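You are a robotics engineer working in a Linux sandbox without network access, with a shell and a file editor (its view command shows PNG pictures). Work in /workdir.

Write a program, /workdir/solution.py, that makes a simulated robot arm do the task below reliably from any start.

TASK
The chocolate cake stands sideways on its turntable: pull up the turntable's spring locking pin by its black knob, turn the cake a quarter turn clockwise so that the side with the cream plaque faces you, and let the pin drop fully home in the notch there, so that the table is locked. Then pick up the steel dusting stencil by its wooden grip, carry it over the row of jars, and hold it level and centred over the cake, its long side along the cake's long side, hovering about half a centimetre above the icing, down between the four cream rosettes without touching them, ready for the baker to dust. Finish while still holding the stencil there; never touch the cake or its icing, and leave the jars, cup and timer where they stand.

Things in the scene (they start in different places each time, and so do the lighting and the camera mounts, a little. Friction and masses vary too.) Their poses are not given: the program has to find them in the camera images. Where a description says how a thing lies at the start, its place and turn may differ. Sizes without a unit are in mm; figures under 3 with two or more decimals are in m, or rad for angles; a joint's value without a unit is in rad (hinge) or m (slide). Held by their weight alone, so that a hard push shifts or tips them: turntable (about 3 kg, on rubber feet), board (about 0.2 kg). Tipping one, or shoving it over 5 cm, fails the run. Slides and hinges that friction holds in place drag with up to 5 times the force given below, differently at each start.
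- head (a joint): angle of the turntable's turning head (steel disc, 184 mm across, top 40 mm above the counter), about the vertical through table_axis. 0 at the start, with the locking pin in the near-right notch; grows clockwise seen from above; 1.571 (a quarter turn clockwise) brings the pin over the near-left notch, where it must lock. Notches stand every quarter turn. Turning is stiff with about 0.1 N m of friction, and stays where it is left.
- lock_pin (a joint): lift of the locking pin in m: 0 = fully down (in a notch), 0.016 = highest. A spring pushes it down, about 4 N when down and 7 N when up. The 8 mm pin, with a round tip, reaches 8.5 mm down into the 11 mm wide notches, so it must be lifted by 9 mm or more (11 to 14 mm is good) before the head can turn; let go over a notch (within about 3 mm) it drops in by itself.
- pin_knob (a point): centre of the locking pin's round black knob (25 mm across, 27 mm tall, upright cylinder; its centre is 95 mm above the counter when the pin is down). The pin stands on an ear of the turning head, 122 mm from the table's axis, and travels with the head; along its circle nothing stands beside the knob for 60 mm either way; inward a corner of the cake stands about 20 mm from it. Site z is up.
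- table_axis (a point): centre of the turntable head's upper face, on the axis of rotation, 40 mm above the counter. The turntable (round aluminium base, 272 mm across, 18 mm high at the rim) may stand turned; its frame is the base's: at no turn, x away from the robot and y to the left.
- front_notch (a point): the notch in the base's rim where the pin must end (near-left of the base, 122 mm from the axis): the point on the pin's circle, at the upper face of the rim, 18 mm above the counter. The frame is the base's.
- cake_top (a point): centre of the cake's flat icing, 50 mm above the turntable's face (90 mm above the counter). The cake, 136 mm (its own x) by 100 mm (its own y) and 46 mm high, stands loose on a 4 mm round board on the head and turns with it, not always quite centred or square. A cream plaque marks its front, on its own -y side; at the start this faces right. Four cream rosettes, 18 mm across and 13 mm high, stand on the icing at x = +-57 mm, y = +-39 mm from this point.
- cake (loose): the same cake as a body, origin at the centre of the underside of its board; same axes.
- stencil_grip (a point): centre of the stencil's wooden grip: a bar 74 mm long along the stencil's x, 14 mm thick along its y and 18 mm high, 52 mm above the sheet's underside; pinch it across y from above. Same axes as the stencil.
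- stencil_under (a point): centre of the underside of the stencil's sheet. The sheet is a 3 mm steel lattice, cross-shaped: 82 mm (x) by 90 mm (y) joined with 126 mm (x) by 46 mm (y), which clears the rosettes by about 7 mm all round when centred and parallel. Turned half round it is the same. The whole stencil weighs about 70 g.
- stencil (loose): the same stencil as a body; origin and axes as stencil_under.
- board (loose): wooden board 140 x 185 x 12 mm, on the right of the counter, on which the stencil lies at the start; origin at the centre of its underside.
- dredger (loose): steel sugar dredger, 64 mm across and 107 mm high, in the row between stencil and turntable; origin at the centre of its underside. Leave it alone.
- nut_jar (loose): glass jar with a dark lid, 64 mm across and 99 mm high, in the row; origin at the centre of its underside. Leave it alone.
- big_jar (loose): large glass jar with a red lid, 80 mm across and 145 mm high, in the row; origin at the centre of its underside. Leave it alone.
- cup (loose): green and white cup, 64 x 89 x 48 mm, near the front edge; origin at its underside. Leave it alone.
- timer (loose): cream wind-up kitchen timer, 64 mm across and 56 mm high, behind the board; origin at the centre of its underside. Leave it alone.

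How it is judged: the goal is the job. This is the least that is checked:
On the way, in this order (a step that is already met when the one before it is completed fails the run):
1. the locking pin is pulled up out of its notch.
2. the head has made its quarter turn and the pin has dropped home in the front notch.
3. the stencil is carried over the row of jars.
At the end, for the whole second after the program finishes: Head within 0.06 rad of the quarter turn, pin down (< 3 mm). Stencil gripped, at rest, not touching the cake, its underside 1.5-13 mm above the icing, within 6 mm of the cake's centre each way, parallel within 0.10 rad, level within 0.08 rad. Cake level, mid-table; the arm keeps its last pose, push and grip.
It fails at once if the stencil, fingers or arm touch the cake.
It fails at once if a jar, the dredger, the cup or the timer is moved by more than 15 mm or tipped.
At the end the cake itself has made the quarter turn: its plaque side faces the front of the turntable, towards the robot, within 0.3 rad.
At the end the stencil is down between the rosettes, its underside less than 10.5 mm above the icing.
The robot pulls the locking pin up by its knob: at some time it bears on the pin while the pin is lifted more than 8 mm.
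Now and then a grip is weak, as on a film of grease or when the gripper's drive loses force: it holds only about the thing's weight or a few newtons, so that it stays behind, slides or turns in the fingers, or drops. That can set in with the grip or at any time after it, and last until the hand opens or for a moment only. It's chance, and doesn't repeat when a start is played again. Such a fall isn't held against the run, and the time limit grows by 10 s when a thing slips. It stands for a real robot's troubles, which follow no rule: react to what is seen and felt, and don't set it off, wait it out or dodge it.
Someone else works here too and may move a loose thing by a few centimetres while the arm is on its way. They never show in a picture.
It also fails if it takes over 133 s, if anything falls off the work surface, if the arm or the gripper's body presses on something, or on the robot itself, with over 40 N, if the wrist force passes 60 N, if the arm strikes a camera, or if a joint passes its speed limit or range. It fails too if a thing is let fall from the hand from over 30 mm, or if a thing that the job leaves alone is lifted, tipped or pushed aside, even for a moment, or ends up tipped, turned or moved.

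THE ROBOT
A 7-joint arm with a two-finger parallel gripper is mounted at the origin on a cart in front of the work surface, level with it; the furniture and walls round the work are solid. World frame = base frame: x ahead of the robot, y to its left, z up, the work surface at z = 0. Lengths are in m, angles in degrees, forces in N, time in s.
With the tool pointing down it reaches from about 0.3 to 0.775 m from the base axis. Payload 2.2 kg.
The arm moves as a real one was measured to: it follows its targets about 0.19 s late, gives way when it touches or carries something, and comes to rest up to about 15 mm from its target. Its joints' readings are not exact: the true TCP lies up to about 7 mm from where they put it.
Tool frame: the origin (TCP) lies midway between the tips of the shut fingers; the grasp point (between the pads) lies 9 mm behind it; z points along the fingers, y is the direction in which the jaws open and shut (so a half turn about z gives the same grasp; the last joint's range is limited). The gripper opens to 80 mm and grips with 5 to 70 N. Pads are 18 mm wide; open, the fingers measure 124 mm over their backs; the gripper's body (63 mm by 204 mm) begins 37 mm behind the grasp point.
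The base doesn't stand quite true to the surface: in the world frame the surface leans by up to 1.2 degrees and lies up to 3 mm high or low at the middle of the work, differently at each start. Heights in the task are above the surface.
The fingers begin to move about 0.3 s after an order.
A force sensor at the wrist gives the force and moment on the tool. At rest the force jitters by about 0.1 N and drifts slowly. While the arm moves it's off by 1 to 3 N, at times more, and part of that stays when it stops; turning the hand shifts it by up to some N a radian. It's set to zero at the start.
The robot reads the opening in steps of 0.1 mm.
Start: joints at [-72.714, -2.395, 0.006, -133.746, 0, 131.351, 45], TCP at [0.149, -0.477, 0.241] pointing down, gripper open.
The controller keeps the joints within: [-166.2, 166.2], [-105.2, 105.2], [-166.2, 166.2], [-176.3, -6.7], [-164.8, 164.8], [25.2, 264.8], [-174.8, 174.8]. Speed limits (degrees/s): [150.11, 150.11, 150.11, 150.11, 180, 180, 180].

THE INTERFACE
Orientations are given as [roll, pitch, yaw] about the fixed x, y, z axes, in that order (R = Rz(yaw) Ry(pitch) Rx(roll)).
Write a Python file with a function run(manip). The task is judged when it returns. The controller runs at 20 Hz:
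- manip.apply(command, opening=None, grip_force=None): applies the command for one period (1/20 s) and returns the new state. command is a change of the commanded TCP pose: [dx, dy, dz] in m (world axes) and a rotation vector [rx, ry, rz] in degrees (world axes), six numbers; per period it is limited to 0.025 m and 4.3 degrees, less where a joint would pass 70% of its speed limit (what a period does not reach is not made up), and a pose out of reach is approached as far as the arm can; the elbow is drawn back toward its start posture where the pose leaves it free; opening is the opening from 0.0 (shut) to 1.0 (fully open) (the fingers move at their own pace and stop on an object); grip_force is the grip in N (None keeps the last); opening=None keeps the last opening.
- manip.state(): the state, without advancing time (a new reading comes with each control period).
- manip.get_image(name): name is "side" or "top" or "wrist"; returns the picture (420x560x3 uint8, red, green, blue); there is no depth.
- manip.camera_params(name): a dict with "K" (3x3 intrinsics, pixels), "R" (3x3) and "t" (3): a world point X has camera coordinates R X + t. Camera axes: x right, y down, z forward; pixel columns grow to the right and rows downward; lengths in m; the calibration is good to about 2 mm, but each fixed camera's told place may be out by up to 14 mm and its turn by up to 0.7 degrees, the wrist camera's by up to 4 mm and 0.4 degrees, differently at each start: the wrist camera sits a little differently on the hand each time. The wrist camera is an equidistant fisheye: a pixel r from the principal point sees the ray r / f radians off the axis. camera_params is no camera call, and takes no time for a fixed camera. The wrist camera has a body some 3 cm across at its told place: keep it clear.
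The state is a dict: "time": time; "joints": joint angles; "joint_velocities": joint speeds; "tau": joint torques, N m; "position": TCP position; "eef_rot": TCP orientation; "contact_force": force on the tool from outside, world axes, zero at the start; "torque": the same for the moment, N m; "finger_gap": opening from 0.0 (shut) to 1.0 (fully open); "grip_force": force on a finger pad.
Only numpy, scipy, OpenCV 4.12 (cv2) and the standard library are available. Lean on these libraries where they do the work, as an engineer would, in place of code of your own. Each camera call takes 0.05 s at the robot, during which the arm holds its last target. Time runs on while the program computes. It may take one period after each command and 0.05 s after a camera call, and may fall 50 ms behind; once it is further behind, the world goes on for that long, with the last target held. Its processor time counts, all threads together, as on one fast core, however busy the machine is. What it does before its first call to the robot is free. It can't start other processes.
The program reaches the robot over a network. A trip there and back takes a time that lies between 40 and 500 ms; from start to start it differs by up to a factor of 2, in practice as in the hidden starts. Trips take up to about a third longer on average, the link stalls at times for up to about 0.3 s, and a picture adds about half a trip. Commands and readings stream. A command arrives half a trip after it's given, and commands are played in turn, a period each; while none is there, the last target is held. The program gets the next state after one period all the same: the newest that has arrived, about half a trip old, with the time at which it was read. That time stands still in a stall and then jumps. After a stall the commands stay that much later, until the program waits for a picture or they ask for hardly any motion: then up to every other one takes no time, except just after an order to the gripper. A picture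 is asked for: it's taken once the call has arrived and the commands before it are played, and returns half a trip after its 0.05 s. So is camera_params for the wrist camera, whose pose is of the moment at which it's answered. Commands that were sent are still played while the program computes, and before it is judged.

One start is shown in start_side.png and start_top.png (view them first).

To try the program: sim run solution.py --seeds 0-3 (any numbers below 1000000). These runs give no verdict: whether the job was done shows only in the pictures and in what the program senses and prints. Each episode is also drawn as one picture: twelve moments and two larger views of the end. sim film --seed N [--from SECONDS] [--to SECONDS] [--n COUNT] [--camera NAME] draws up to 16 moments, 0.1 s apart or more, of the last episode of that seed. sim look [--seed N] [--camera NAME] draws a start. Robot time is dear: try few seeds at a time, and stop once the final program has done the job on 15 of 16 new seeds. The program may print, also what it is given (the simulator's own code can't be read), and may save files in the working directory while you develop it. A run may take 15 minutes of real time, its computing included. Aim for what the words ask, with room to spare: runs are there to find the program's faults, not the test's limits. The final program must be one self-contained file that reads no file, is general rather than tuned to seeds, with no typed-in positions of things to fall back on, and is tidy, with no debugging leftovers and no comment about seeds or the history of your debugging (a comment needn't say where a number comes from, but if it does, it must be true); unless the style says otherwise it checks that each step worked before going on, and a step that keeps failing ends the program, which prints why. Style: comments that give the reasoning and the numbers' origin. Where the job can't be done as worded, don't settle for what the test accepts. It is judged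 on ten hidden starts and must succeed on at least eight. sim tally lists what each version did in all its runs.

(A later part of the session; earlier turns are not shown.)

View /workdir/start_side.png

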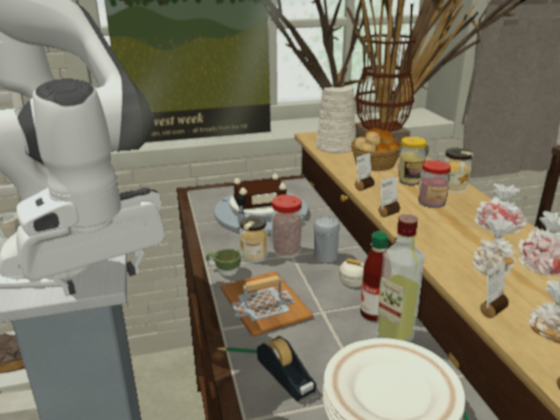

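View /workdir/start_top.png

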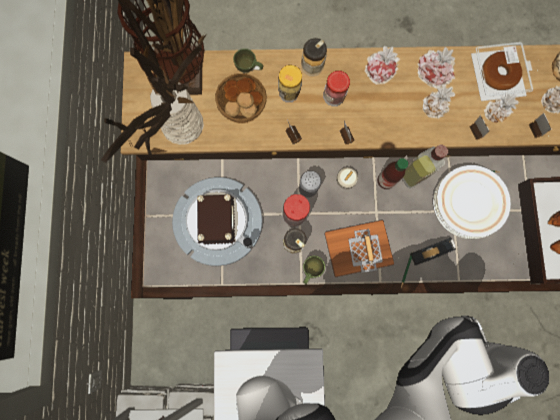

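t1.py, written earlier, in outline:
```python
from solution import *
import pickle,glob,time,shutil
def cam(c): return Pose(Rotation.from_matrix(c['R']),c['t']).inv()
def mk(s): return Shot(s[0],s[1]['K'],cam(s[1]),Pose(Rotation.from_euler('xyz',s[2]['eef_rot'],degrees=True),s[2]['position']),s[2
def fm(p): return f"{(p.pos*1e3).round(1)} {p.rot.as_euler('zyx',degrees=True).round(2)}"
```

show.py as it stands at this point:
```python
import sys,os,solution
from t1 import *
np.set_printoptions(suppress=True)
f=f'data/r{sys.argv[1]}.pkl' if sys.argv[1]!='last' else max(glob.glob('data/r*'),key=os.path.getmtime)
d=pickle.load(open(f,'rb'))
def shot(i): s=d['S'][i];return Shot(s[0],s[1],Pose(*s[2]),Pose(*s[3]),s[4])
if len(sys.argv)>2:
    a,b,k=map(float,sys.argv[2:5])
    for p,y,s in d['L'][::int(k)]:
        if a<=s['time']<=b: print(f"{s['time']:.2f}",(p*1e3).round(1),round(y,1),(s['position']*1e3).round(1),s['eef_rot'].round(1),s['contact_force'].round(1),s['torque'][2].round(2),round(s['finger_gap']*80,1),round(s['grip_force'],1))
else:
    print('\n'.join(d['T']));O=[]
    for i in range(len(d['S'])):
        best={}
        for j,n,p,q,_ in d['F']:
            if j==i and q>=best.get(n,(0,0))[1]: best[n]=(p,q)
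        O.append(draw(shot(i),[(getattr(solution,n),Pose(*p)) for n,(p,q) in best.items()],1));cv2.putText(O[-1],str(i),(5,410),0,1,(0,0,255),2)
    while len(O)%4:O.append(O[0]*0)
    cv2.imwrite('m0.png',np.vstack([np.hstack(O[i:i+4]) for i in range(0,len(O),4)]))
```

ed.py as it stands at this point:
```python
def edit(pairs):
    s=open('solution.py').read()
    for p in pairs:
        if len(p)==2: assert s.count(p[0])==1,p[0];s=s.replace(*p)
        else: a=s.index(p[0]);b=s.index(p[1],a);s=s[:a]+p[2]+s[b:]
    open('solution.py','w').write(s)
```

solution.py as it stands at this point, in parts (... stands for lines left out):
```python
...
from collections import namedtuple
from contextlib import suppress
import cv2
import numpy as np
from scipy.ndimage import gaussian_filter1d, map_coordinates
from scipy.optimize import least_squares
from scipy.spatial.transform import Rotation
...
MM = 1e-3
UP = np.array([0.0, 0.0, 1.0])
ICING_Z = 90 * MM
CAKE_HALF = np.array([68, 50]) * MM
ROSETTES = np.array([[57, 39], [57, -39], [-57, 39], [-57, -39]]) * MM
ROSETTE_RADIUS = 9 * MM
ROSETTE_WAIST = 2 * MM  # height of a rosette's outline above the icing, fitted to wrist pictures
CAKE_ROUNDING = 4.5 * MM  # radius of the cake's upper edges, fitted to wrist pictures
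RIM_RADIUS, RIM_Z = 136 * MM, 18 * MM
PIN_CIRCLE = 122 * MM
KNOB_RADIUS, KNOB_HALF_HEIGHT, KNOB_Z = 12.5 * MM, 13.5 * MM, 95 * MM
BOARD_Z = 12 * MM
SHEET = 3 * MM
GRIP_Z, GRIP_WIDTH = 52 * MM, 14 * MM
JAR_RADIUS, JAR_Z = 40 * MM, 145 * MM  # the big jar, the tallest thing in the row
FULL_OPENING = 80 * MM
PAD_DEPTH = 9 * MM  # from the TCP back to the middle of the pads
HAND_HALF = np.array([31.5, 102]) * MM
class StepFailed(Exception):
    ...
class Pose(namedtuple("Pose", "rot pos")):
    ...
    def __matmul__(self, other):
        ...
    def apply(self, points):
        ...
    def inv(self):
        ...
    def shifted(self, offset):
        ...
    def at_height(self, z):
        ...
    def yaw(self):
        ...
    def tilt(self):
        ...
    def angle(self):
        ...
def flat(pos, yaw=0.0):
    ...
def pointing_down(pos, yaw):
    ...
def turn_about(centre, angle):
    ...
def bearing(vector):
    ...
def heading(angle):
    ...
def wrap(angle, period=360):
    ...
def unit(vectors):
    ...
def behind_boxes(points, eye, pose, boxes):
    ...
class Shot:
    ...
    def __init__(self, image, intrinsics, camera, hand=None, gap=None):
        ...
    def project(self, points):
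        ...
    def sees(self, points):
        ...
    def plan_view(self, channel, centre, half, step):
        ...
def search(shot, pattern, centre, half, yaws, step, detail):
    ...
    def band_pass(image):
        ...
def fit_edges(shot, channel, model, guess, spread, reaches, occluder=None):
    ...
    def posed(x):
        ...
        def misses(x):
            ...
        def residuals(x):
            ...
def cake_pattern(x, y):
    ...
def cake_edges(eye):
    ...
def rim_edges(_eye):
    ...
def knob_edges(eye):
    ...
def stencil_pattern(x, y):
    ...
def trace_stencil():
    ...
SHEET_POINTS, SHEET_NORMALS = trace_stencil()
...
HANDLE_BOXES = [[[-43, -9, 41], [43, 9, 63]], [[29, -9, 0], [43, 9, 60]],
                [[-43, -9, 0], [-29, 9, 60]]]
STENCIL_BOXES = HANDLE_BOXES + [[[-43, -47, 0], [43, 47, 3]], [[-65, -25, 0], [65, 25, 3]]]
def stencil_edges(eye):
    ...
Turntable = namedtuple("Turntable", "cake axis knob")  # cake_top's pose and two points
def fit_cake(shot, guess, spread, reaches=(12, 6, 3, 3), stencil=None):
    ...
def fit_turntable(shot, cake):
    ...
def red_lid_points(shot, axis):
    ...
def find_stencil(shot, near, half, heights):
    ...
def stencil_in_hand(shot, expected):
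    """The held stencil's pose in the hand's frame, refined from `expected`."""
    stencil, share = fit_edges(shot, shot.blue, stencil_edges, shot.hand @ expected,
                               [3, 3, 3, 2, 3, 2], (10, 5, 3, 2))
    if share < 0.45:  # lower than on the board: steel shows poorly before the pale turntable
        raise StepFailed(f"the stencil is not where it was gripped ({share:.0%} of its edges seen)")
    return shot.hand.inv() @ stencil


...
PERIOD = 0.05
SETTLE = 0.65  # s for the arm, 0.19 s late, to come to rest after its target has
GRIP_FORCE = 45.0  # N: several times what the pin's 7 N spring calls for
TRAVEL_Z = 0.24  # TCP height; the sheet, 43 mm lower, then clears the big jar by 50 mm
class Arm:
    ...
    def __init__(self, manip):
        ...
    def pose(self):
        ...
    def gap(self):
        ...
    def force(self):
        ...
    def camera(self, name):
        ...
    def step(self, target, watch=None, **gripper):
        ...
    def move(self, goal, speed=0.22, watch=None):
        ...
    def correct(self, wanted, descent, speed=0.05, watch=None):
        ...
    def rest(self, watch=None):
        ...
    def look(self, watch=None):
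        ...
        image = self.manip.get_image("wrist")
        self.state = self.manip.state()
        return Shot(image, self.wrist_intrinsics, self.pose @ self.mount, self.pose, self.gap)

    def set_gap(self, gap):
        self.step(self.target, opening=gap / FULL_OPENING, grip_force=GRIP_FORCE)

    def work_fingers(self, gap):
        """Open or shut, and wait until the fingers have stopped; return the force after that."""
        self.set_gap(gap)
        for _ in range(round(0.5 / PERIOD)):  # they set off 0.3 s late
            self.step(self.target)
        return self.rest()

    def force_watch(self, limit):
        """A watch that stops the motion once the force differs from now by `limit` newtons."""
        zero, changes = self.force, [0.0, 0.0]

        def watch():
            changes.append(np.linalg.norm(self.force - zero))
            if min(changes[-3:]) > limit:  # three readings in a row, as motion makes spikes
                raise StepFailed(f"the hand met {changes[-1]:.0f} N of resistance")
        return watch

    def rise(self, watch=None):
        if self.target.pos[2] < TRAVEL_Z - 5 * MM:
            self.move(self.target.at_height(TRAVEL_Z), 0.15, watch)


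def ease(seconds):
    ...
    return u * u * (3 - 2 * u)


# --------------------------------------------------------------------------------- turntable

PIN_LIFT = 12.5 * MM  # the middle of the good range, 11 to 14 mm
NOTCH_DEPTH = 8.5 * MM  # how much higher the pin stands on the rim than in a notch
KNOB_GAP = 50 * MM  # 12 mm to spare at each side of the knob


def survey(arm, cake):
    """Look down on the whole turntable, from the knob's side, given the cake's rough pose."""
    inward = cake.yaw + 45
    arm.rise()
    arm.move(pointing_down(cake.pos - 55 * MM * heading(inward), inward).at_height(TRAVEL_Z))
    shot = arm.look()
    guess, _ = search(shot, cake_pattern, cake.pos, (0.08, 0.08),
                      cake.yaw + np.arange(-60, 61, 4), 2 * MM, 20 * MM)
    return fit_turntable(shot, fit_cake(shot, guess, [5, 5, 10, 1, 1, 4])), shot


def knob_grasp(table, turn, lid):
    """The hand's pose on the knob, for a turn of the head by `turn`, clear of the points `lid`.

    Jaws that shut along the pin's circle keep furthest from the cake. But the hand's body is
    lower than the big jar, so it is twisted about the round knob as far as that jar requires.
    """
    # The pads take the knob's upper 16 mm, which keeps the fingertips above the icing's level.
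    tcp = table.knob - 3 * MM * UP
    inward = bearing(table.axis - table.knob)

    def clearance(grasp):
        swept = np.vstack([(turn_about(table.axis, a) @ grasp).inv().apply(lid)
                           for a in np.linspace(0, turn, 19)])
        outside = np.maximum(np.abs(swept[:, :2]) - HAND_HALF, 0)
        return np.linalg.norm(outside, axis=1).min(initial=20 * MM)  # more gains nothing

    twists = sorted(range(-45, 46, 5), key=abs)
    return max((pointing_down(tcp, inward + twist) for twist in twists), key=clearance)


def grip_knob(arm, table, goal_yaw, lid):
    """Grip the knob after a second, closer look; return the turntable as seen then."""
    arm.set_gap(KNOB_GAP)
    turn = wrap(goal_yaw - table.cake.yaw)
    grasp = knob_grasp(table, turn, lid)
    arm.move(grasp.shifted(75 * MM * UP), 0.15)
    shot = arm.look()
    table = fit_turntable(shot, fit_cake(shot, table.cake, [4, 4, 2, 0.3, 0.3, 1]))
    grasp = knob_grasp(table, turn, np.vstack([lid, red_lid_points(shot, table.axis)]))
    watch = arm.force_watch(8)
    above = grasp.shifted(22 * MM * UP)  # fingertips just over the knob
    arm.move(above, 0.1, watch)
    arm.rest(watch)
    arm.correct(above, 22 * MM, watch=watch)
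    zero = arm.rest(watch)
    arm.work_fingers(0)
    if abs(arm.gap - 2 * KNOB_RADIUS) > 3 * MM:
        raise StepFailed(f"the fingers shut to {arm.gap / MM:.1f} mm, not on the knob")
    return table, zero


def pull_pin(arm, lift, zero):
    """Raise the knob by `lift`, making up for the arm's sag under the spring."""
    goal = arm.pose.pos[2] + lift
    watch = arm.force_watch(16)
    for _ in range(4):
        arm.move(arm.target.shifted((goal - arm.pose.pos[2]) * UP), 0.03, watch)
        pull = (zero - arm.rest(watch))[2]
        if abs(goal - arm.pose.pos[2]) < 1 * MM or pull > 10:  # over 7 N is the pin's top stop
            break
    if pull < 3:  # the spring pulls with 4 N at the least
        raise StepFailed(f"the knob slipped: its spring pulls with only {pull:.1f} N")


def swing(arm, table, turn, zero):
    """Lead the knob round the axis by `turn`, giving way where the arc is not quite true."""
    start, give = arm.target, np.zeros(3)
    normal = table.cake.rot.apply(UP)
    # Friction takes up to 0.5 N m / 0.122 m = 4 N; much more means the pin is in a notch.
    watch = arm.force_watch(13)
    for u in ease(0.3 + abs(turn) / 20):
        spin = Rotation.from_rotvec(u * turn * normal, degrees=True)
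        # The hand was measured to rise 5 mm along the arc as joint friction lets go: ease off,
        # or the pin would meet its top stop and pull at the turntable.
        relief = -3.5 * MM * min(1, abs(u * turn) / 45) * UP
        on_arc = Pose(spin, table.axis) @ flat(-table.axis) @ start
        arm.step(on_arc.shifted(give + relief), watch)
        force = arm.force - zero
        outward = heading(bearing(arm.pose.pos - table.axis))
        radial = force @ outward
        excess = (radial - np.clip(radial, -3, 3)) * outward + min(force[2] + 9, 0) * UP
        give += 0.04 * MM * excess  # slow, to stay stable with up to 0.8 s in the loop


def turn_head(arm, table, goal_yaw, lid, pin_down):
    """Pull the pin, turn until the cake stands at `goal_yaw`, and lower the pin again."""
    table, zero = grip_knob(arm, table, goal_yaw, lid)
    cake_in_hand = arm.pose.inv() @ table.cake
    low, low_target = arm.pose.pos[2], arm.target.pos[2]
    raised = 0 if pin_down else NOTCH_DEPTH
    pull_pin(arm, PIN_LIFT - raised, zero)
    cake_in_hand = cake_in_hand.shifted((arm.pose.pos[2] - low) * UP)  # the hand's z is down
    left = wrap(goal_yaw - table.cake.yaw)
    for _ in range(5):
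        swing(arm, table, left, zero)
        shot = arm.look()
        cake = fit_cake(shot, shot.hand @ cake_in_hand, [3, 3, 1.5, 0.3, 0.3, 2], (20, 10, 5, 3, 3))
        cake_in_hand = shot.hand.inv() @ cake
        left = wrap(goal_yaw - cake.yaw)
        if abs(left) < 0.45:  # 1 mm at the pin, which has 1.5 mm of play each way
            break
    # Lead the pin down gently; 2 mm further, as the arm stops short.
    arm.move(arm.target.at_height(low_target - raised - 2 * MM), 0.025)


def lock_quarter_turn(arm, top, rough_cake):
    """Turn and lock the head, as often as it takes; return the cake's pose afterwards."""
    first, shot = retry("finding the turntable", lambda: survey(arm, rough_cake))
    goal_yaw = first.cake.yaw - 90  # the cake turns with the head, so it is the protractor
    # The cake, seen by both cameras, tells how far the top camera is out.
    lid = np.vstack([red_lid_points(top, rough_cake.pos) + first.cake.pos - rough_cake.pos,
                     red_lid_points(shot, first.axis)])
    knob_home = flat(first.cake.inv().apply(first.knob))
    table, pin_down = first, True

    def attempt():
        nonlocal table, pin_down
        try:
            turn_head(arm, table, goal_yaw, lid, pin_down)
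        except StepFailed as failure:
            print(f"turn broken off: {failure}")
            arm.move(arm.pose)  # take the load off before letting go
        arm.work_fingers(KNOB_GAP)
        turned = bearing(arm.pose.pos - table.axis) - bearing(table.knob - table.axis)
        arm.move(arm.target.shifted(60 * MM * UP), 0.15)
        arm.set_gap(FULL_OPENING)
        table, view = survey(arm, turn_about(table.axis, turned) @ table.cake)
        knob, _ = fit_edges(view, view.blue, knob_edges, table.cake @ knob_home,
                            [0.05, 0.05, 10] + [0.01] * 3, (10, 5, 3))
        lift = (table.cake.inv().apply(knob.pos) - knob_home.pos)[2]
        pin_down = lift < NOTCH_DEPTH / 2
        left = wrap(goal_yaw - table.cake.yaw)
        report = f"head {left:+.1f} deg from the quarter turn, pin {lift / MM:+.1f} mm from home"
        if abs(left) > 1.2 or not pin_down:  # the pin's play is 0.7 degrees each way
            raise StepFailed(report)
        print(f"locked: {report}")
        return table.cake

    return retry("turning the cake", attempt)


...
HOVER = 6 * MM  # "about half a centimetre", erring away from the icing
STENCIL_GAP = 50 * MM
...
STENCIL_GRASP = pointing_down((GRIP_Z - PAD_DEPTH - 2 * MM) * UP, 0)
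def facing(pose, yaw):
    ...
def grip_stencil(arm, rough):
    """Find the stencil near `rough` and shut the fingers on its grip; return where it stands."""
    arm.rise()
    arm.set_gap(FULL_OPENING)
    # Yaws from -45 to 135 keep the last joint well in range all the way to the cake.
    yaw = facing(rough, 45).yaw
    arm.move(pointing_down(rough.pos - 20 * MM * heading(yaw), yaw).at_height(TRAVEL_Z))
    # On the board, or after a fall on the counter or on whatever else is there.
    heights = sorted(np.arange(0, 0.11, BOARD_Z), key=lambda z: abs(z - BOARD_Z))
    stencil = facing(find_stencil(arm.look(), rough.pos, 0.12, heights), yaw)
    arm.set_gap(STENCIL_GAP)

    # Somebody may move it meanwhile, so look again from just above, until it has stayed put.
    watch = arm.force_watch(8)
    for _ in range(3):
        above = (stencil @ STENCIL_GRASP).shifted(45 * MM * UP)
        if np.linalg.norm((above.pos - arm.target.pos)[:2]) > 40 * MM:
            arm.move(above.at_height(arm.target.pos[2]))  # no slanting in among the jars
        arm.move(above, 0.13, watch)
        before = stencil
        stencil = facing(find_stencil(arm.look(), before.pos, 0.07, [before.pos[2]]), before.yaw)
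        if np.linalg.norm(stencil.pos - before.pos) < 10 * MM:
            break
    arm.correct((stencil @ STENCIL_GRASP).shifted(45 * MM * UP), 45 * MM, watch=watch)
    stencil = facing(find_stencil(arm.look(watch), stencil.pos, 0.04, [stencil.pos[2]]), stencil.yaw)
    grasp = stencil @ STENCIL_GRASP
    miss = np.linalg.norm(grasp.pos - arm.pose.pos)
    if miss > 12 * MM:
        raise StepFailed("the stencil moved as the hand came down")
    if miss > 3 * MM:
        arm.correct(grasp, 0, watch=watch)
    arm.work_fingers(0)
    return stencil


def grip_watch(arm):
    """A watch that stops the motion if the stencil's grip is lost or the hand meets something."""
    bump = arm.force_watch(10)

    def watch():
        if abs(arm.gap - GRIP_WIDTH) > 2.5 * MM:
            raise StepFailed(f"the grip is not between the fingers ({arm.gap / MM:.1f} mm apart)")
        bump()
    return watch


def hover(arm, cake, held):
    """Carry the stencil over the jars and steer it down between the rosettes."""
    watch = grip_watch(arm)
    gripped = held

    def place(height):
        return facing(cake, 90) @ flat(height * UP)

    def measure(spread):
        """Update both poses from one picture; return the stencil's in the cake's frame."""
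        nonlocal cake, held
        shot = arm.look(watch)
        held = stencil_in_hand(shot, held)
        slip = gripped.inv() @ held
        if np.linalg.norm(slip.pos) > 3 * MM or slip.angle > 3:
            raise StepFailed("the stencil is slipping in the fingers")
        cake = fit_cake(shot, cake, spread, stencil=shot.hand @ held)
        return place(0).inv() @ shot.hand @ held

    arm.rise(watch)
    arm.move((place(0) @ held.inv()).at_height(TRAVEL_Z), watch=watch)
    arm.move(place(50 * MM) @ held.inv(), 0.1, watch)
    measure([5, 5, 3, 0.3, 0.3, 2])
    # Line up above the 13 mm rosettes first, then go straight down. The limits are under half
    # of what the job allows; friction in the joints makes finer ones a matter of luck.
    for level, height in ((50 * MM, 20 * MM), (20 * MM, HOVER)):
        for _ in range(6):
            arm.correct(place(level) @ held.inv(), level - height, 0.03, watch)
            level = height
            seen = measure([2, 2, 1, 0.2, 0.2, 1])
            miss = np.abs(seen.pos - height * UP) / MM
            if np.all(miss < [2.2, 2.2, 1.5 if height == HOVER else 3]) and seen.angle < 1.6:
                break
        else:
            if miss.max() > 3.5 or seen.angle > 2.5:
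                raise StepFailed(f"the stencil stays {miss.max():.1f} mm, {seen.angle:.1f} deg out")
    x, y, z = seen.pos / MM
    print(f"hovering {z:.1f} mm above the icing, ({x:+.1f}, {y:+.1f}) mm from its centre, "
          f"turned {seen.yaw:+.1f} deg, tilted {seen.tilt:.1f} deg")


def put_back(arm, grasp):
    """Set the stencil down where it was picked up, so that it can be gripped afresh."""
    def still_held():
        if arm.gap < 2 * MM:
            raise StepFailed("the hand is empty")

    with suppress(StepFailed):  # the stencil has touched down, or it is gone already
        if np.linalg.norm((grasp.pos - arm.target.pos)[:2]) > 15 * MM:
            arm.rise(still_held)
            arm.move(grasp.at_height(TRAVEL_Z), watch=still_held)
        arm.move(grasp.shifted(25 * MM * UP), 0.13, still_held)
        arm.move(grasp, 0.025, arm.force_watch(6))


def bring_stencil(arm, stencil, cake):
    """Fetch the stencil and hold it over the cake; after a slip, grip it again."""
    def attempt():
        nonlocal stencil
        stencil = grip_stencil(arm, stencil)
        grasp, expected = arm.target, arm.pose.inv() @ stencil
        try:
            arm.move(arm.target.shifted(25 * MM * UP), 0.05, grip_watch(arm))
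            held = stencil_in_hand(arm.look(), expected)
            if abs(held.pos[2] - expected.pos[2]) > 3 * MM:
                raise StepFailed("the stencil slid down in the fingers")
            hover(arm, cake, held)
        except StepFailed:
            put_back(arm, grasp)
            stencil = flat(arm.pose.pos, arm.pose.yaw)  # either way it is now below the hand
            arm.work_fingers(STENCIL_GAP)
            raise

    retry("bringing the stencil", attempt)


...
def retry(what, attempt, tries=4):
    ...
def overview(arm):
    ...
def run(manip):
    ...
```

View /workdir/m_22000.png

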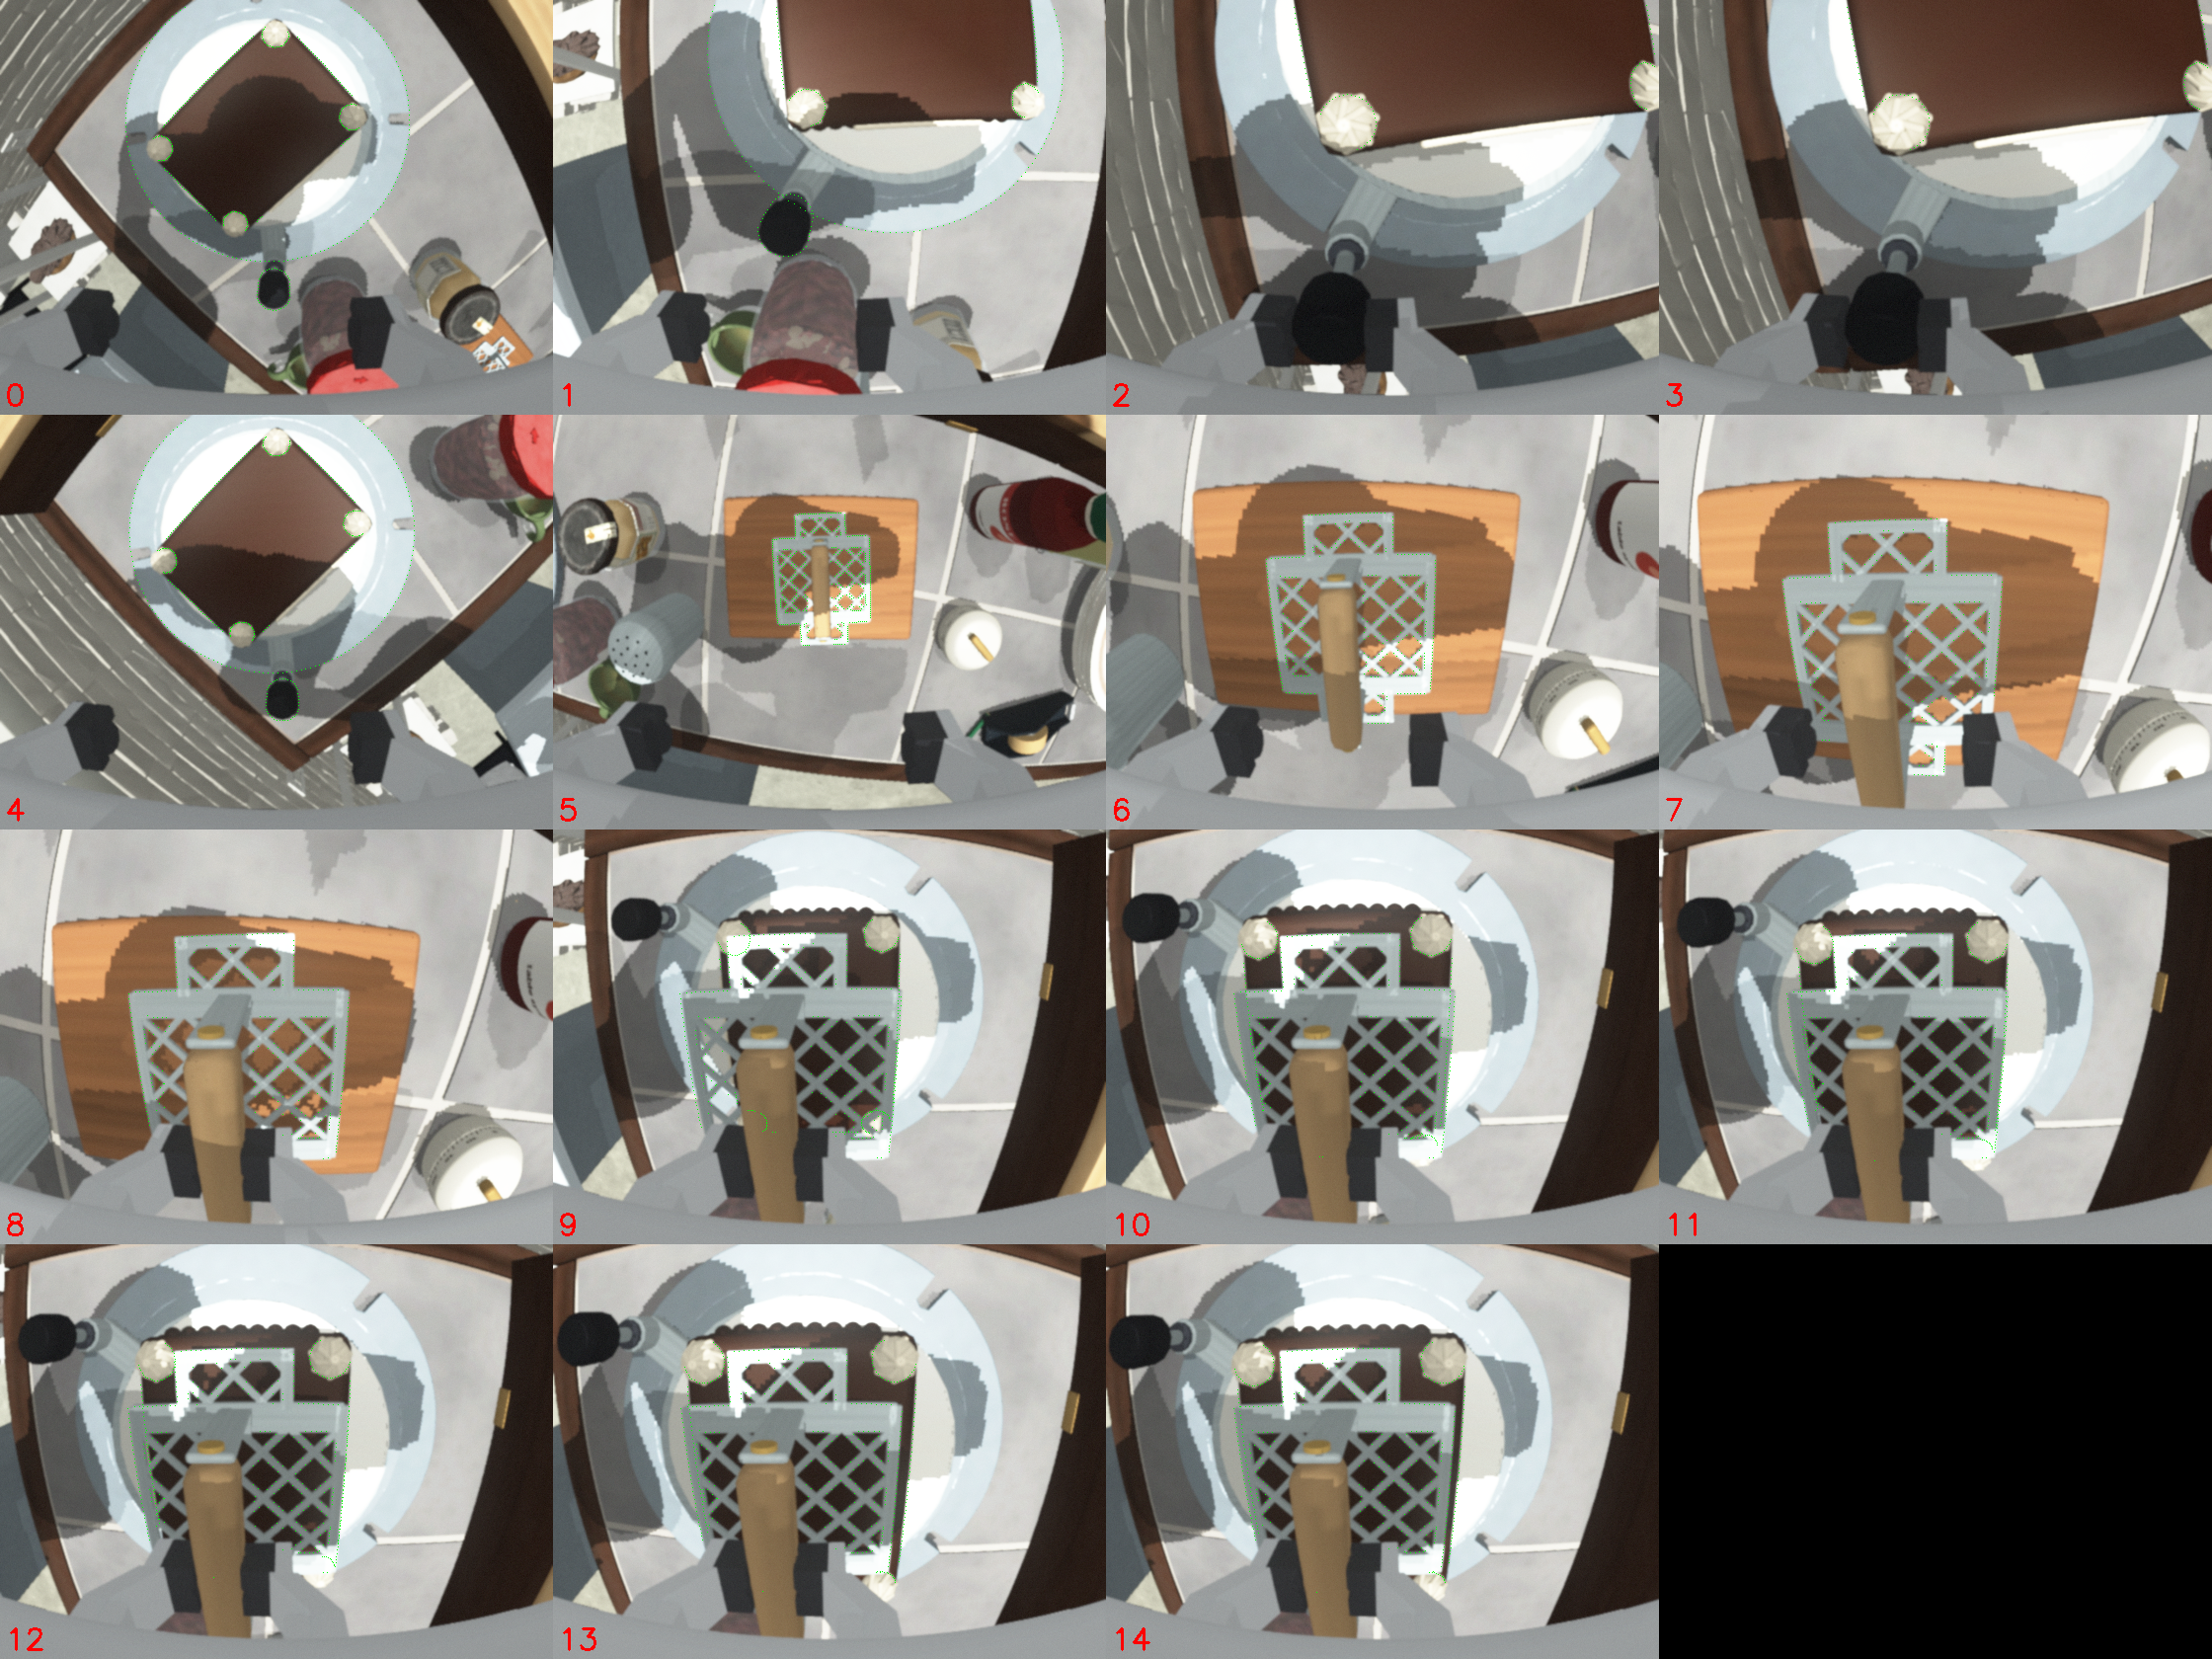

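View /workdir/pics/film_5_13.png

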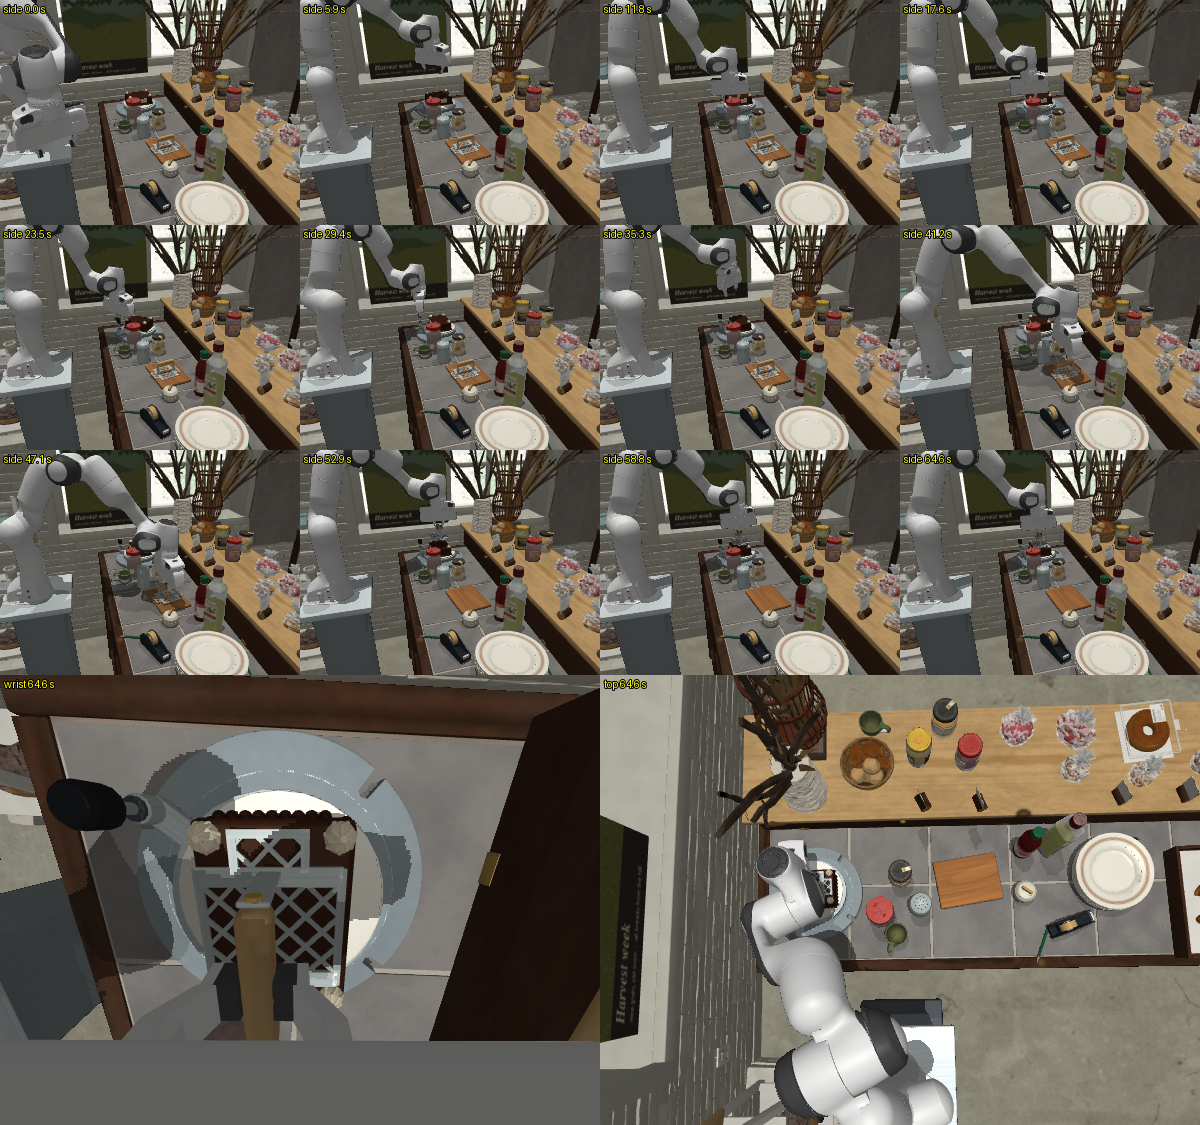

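```bash
cd /workdir; cat > t3.py <<'E'
from t1 import *
np.set_printoptions(suppress=True,linewidth=200)
for f in sorted(glob.glob('data/r*')):
    d=pickle.load(open(f,'rb'));L=d['L'];F=np.array([np.linalg.norm(s['contact_force']) for _,_,s in L])
    print(f,[(round(L[i][2]['time'],2),L[i][2]['contact_force'].round(1).tolist(),round(L[i][2]['finger_gap']*80)) for i in np.argsort(-F)[:3]])
    def shot(i): s=d['S'][i];return Shot(s[0],s[1],Pose(*s[2]),Pose(*s[3]),s[4])
    sh=shot(9);p=[Pose(*x[2]) for x in d['F'] if x[0]==9 and x[1]=='stencil_edges'][0];o=[]
    for dz,pt in [(0,0),(4,0),(8,0),(14,0),(0,4),(0,-8),(0,15),(0,-23),(0,23),(0,40)]:
        g=p@flat([0,0,.052+dz*MM])@Pose(Rotation.from_euler('y',pt,degrees=True),np.zeros(3))@flat([0,0,-.052])
        r,q=fit_edges(sh,sh.blue,stencil_edges,g,[3,3,3,2,3,2],(10,5,3,2));e=g.inv()@r
        o.append(f'{q:.2f}/{np.linalg.norm(e.pos)*1e3:.0f}/{e.angle:.0f}')
    print('  share/moved mm/deg',o)
    # independent height check in the last picture: the base rim should lie 72 mm below the icing
    n=len(d['S'])-1;sh=shot(n);c=Pose(*d['F'][-1][2]);st=Pose(*d['F'][-2][2])
    tint=cv2.GaussianBlur(400*np.log((sh.blue+10)/(sh.rgb[...,0]+10)),(0,0),1)
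    r,q=fit_edges(sh,tint,rim_edges,c@flat([0,0,-.072]),[5,5,20,.3,.3,.01],[12,6,3],(st,STENCIL_BOXES));print('  rim',(c.inv().apply(r.pos)*1e3).round(1),round(q,2))
E
python3 t3.py; python3 show.py 22000 23.2 24.3 1
```

```text
data/r03506.pkl [(25.34, [1.7, 0.1, -8.9], 24), (25.15, [2.0, 0.2, -8.7], 24), (25.3, [1.9, 0.4, -8.6], 24)]
  share/moved mm/deg ['0.63/0/0', '0.63/4/0', '0.51/6/4', '0.30/3/11', '0.63/4/4', '0.17/5/3', '0.16/5/6', '0.14/6/3', '0.31/4/4', '0.18/3/1']
  rim [  0.4   2.8 -72. ] 0.91
data/r22000.pkl [(13.29, [-13.3, -0.9, 15.0], 25), (13.22, [-6.2, -2.7, 6.7], 32), (24.02, [2.0, -0.4, -8.4], 23)]
  share/moved mm/deg ['0.53/0/1', '0.53/3/4', '0.54/6/5', '0.31/3/11', '0.53/4/4', '0.17/2/8', '0.17/2/6', '0.23/2/7', '0.29/3/7', '0.19/3/1']
  rim [  3.5  -2.3 -71.8] 0.89
data/r82808.pkl [(13.61, [-13.1, 1.7, 12.4], 25), (24.51, [1.9, 0.7, -8.4], 23), (24.47, [1.5, 0.3, -8.3], 23)]
  share/moved mm/deg ['0.68/0/0', '0.68/4/0', '0.68/8/0', '0.60/12/4', '0.68/4/4', '0.25/5/6', '0.19/2/9', '0.15/1/1', '0.36/4/5', '0.15/2/2']
  rim [ -3.6  -0.2 -70.8] 0.9
data/r85551.pkl [(11.61, [-11.2, 0.2, 10.3], 24), (20.72, [2.6, 1.1, -14.0], 23), (11.57, [-10.0, 1.8, 8.4], 28)]
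  share/moved mm/deg ['0.80/0/0', '0.80/4/0', '0.80/8/0', '0.30/2/18', '0.80/4/4', '0.27/1/8', '0.28/1/14', '0.18/4/5', '0.53/4/22', '0.20/5/3']
  rim [ -3.4  -2.8 -71.9] 0.89
data/r87892.pkl [(11.57, [-12.1, 3.9, 13.3], 25), (21.38, [3.3, 0.9, -11.0], 23), (21.57, [0.9, 1.5, -9.1], 23)]
  share/moved mm/deg ['0.75/0/0', '0.75/4/0', '0.75/8/0', '0.54/12/4', '0.75/4/4', '0.38/10/4', '0.32/1/14', '0.21/1/3', '0.56/4/20', '0.19/2/2']
  rim [ -1.8  -1.8 -72.3] 0.91
23.24 [422.8 248.5 124.6] 23.1 [424.7 196.6 110.1] [-180.     1.6   47.5] [ 0.2 -0.7 -6.9] 0.4 23.4 45.0
23.29 [423.1 251.2 124.6] 21.8 [423.9 199.4 110.3] [179.9   1.5  46.2] [ 0.3 -1.4 -6.8] 0.4 23.4 45.0
23.34 [423.6 253.9 124.6] 20.5 [423.  202.2 110.6] [179.9   1.5  44.8] [ 2.1 -1.  -7.9] 0.41 23.4 45.0
23.39 [424.  256.6 124.5] 19.3 [422.3 205.  111. ] [179.8   1.4  43.4] [ 1.3 -0.2 -8.2] 0.4 23.4 45.0
23.43 [424.5 259.2 124.5] 18.0 [421.7 207.3 111.3] [179.8   1.4  42.2] [ 1.9 -1.6 -7.4] 0.42 23.4 45.1
23.48 [425.1 261.7 124.5] 16.7 [421.1 210.2 111.8] [179.7   1.3  40.9] [ 1.7 -0.2 -7.7] 0.4 23.4 45.1
23.54 [425.7 264.2 124.5] 15.5 [420.4 213.5 112.4] [179.6   1.2  39.2] [ 1.2 -0.8 -6.8] 0.43 23.4 45.1
23.59 [426.3 266.6 124.5] 14.3 [419.9 216.4 112.9] [179.6   1.1  37.9] [ 0.9 -0.4 -7.6] 0.43 23.4 45.1
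23.63 [427.  269.  124.4] 13.1 [419.6 218.8 113.4] [179.5   1.   36.7] [ 2.1 -0.8 -7.6] 0.43 23.4 45.1
23.68 [427.7 271.3 124.4] 12.0 [419.2 221.6 114.1] [179.5   0.9  35.3] [ 2.1 -0.3 -8.1] 0.44 23.4 45.1
23.74 [428.5 273.6 124.4] 10.9 [418.9 224.9 114.9] [179.5   0.7  33.7] [ 2.1 -0.7 -7.8] 0.45 23.4 45.1
23.79 [429.3 275.8 124.4] 9.7 [418.7 227.8 115.4] [179.4   0.6  32.4] [ 1.2 -0.6 -8.2] 0.45 23.4 45.1
23.83 [430.1 277.9 124.4] 8.7 [418.6 230.2 115.7] [179.4   0.5  31.2] [ 1.2 -0.8 -7.7] 0.45 23.4 45.2
23.89 [430.9 280.  124.4] 7.6 [418.5 233.5 115.9] [179.4   0.4  29.7] [ 0.3 -0.7 -7.8] 0.47 23.4 45.2
23.93 [431.7 282.  124.4] 6.6 [418.5 235.9 115.9] [179.4   0.3  28.6] [ 0.9 -1.3 -8.2] 0.44 23.4 45.2
23.99 [432.5 283.9 124.3] 5.6 [418.6 239.2 115.7] [179.4   0.2  27. ] [ 2.  -0.6 -8.2] 0.45 23.4 45.2
24.02 [433.4 285.7 124.3] 4.6 [418.7 241.1 115.6] [179.4   0.2  26.1] [ 2.  -0.4 -8.4] 0.45 23.4 45.2
24.09 [434.2 287.5 124.3] 3.7 [419.  244.9 115.3] [179.4   0.1  24.4] [ 1.7 -0.3 -8.1] 0.43 23.4 45.2
24.14 [435.1 289.1 124.3] 2.8 [419.2 247.7 115.1] [179.4   0.   23.1] [ 0.5 -0.1 -7.6] 0.42 23.4 45.2
24.19 [435.9 290.7 124.3] 1.9 [419.6 250.4 114.9] [179.4  -0.   21.8] [ 0.3 -0.7 -7.5] 0.42 23.4 45.2
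24.24 [436.7 292.3 124.3] 1.1 [419.9 253.1 114.7] [179.4  -0.1  20.5] [ 0.5 -0.3 -7.1] 0.42 23.4 45.2
24.29 [437.5 293.7 124.3] 0.3 [420.4 255.8 114.6] [179.4  -0.2  19.3] [ 0.5  0.7 -7.5] 0.42 23.4 45.2
```

```bash
cd /workdir; python3 - <<'E'
from ed import edit
edit([
("    if share < 0.45:  # lower than on the board: steel shows poorly before the pale turntable\n",
 "    # Before the pale turntable true fits were measured to score over 0.5; false ones score less,\n    # or else lie so far from `expected` that the caller takes them for a slip.\n    if share < 0.4:\n"),
("    def work_fingers","    def force_watch",'''    def work_fingers(self, gap):
        """Order an opening and wait until the fingers have stopped."""
        self.set_gap(gap)
        for _ in range(round(0.3 / PERIOD)):  # they set off that late
            self.step(self.target)
        self.rest()

    def grip(self, width):
        """Shut on something `width` thick, slowly, so that a finger arriving first won't knock."""
        for gap in np.arange(width + 12 * MM, width - 3 * MM, -1 * MM):
            self.set_gap(gap)
        self.work_fingers(0)

'''),
("    def rise(self",'''    def grip_watch(self, width, limit):
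        """A force watch that also stops if the grip on something `width` thick fails."""
        bump, squeezes = self.force_watch(limit), [GRIP_FORCE] * 2

        def watch():
            squeezes.append(self.state["grip_force"])
            if abs(self.gap - width) > 3 * MM:
                raise StepFailed(f"the grip is lost: the fingers are {self.gap / MM:.1f} mm apart")
            if max(squeezes[-3:]) < GRIP_FORCE / 3:
                raise StepFailed(f"the grip is weak: {squeezes[-1]:.1f} N")
            bump()
        return watch

    def rise(self'''),
("KNOB_GAP = 50","KNOB_WIDTH = 23.5 * MM  # the opening read with the knob gripped\nKNOB_GAP = 50"),
("def survey(arm, cake)","def knob_grasp",'''def survey(arm, cake, middle_yaw):
    """Look down on the whole turntable, from the knob's side, given the cake's rough pose.

    The cake looks the same half turned, so its yaw is sought within 80 degrees of `middle_yaw`.
    """
    arm.rise()
    for _ in range(2):  # a second time if the cake is not where the view was planned for
        planned, inward = cake, cake.yaw + 45
        # The camera sits 67 mm ahead of the TCP, so this brings it about over the axis.
        arm.move(pointing_down(cake.pos - 55 * MM * heading(inward), inward).at_height(TRAVEL_Z))
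        shot = arm.look()
        cake, _ = search(shot, cake_pattern, cake.pos, (0.08, 0.08),
                         middle_yaw + np.arange(-80, 81, 4), 2 * MM, 20 * MM)
        if abs(wrap(cake.yaw - planned.yaw)) < 12 and np.linalg.norm(cake.pos - planned.pos) < 0.03:
            break
    return fit_turntable(shot, fit_cake(shot, cake, [5, 5, 10, 1, 1, 4])), shot


'''),
('''after a second, closer look; return the turntable as seen then."""''','''after a closer look; return the turntable as seen then, and the idle force."""'''),
("    arm.work_fingers(0)\n    if abs(arm.gap - 2 * KNOB","    return table, zero","    arm.grip(KNOB_WIDTH)\n"),
("    watch = arm.force_watch(16)","        pull = ",'''    watch = arm.grip_watch(KNOB_WIDTH, 16)
    for sag in (12 * MM, 0, 0, 0):  # most of the measured 18 mm at once, the rest by feedback
        arm.move(arm.target.shifted((goal + sag - arm.pose.pos[2]) * UP), 0.03, watch)
'''),
("    watch = arm.force_watch(13)","    watch = arm.grip_watch(KNOB_WIDTH, 12)"),
("        left = wrap(goal_yaw - cake.yaw)\n","        # Stop a little short: the head was seen to creep on about 0.4 degrees as the pin sinks.\n        left = wrap(goal_yaw + 0.3 - cake.yaw)\n"),
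("lambda: survey(arm, rough_cake))","lambda: survey(arm, rough_cake, rough_cake.yaw))"),
("        table, view = survey(arm, turn_about(table.axis, turned) @ table.cake)\n",
 "        expected = turn_about(table.axis, turned) @ table.cake\n        table, view = retry(\"checking the lock\", lambda: survey(arm, expected, goal_yaw + 45))\n        # The knob's place beside the cake is known from the start; only its height is in doubt.\n"),
("    arm.work_fingers(0)\n    return stencil","    arm.grip(GRIP_WIDTH)\n    return stencil"),
("def grip_watch(arm):","def hover(",""),
("    watch = grip_watch(arm)\n","    watch = arm.grip_watch(GRIP_WIDTH, 10)\n"),
("stencil_in_hand(shot, held)","stencil_in_hand(shot, gripped)"),
("rough.pos, 0.12, heights","rough.pos, 0.15, heights"),
("Set the stencil down where it was picked up, so","Set the stencil down with the hand at `grasp`, so"),
("    def attempt():\n        nonlocal stencil","            held = stencil_in_hand(arm.look()",'''    on_board = None  # the hand's pose at the first grip: a safe place to set the stencil down

    def attempt():
        nonlocal stencil, on_board
        stencil = grip_stencil(arm, stencil)
        on_board = on_board or arm.target
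        expected = arm.pose.inv() @ stencil
        try:
            # See how it sits in the hand while it is still only just off the board.
            arm.move(arm.target.shifted(25 * MM * UP), 0.05, arm.grip_watch(GRIP_WIDTH, 10))
'''),
("            put_back(arm, grasp)","            put_back(arm, on_board)"),
])
E
cat > fault.py <<'E'

class _Faulty:
    def __init__(s,m,trig): s.m=m;s.trig=trig;s.on=False;s.last=m.state();s.w=0
    def __getattr__(s,n): return getattr(s.m,n)
    def fix(s,st):
        st=dict(st)
        if s.on and st['finger_gap']>s.w+.02: st['finger_gap']=0.
        s.last=st;return st
    def state(s): return s.fix(s.m.state())
    def apply(s,c,opening=None,grip_force=None):
        if opening is not None: s.on=False
        elif s.trig and s.last['grip_force']>30 and s.trig[0](s.last['position'],s.last['finger_gap']*80):
            s.trig.pop(0);s.on=True;s.w=s.last['finger_gap'];opening=s.w+.12;print('FAULT')
        return s.fix(s.m.apply(c,opening=opening,grip_force=grip_force))
_run2=run
def run(m): _run2(_Faulty(m,TRIG))
E
(cat solution.py tail.py fault.py; echo "TRIG=[lambda p,g:g>20 and p[1]>.17, lambda p,g:g<16 and p[1]>.1 and p[2]<.17]") > dbg.py; sim run dbg.py --seeds 1;  python3 show.py last >log1; cp m0.png m1.png
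(cat solution.py tail.py fault.py; echo "TRIG=[lambda p,g:g<16 and p[2]>.10]") > dbg.py; sim run dbg.py --seeds 5; python3 show.py last >log0
```

```text
seed 1: ran (112.46 s, 1.64 s of it while the program computed)
  peaks (forces smoothed over 0.04 s; joint_speed as a share of its limit): {'wrist_N': 10.89, 'joint_speed': 0.35}
  printed:
    [20.9] FAULT
    [21.6] turn broken off: the grip is lost: the fingers are 0.0 mm apart
    [26.9] turning the cake: head -44.1 deg from the quarter turn, pin +10.1 mm from home
    [51.2] locked: head +0.3 deg from the quarter turn, pin +3.4 mm from home
    [67.6] bringing the stencil: the stencil slid down in the fingers
    [87.2] FAULT
    [89.9] bringing the stencil: the stencil is slipping in the fingers
    [110.9] hovering 6.2 mm above the icing, (-0.1, -0.2) mm from its centre, turned -0.2 deg, tilted 0.3 deg
    [110.9] tag 83730 trip 0.3834
seed 1 drawn, picture: /workdir/pics/film_9_1.png
1 run
seed 5: ran (93.48 s, 0.75 s of it while the program computed)
  peaks (forces smoothed over 0.04 s; joint_speed as a share of its limit): {'wrist_N': 8.75, 'joint_speed': 0.51}
  printed:
    [34.9] locked: head +0.1 deg from the quarter turn, pin +0.2 mm from home
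    [51.3] FAULT
    [53.8] bringing the stencil: the grip is lost: the fingers are 0.0 mm apart
    [91.9] hovering 5.8 mm above the icing, (-0.4, +1.9) mm from its centre, turned -0.1 deg, tilted 0.3 deg
    [91.9] tag 88077 trip 0.5166
seed 5 drawn, picture: /workdir/pics/film_10_5.png
1 run
```

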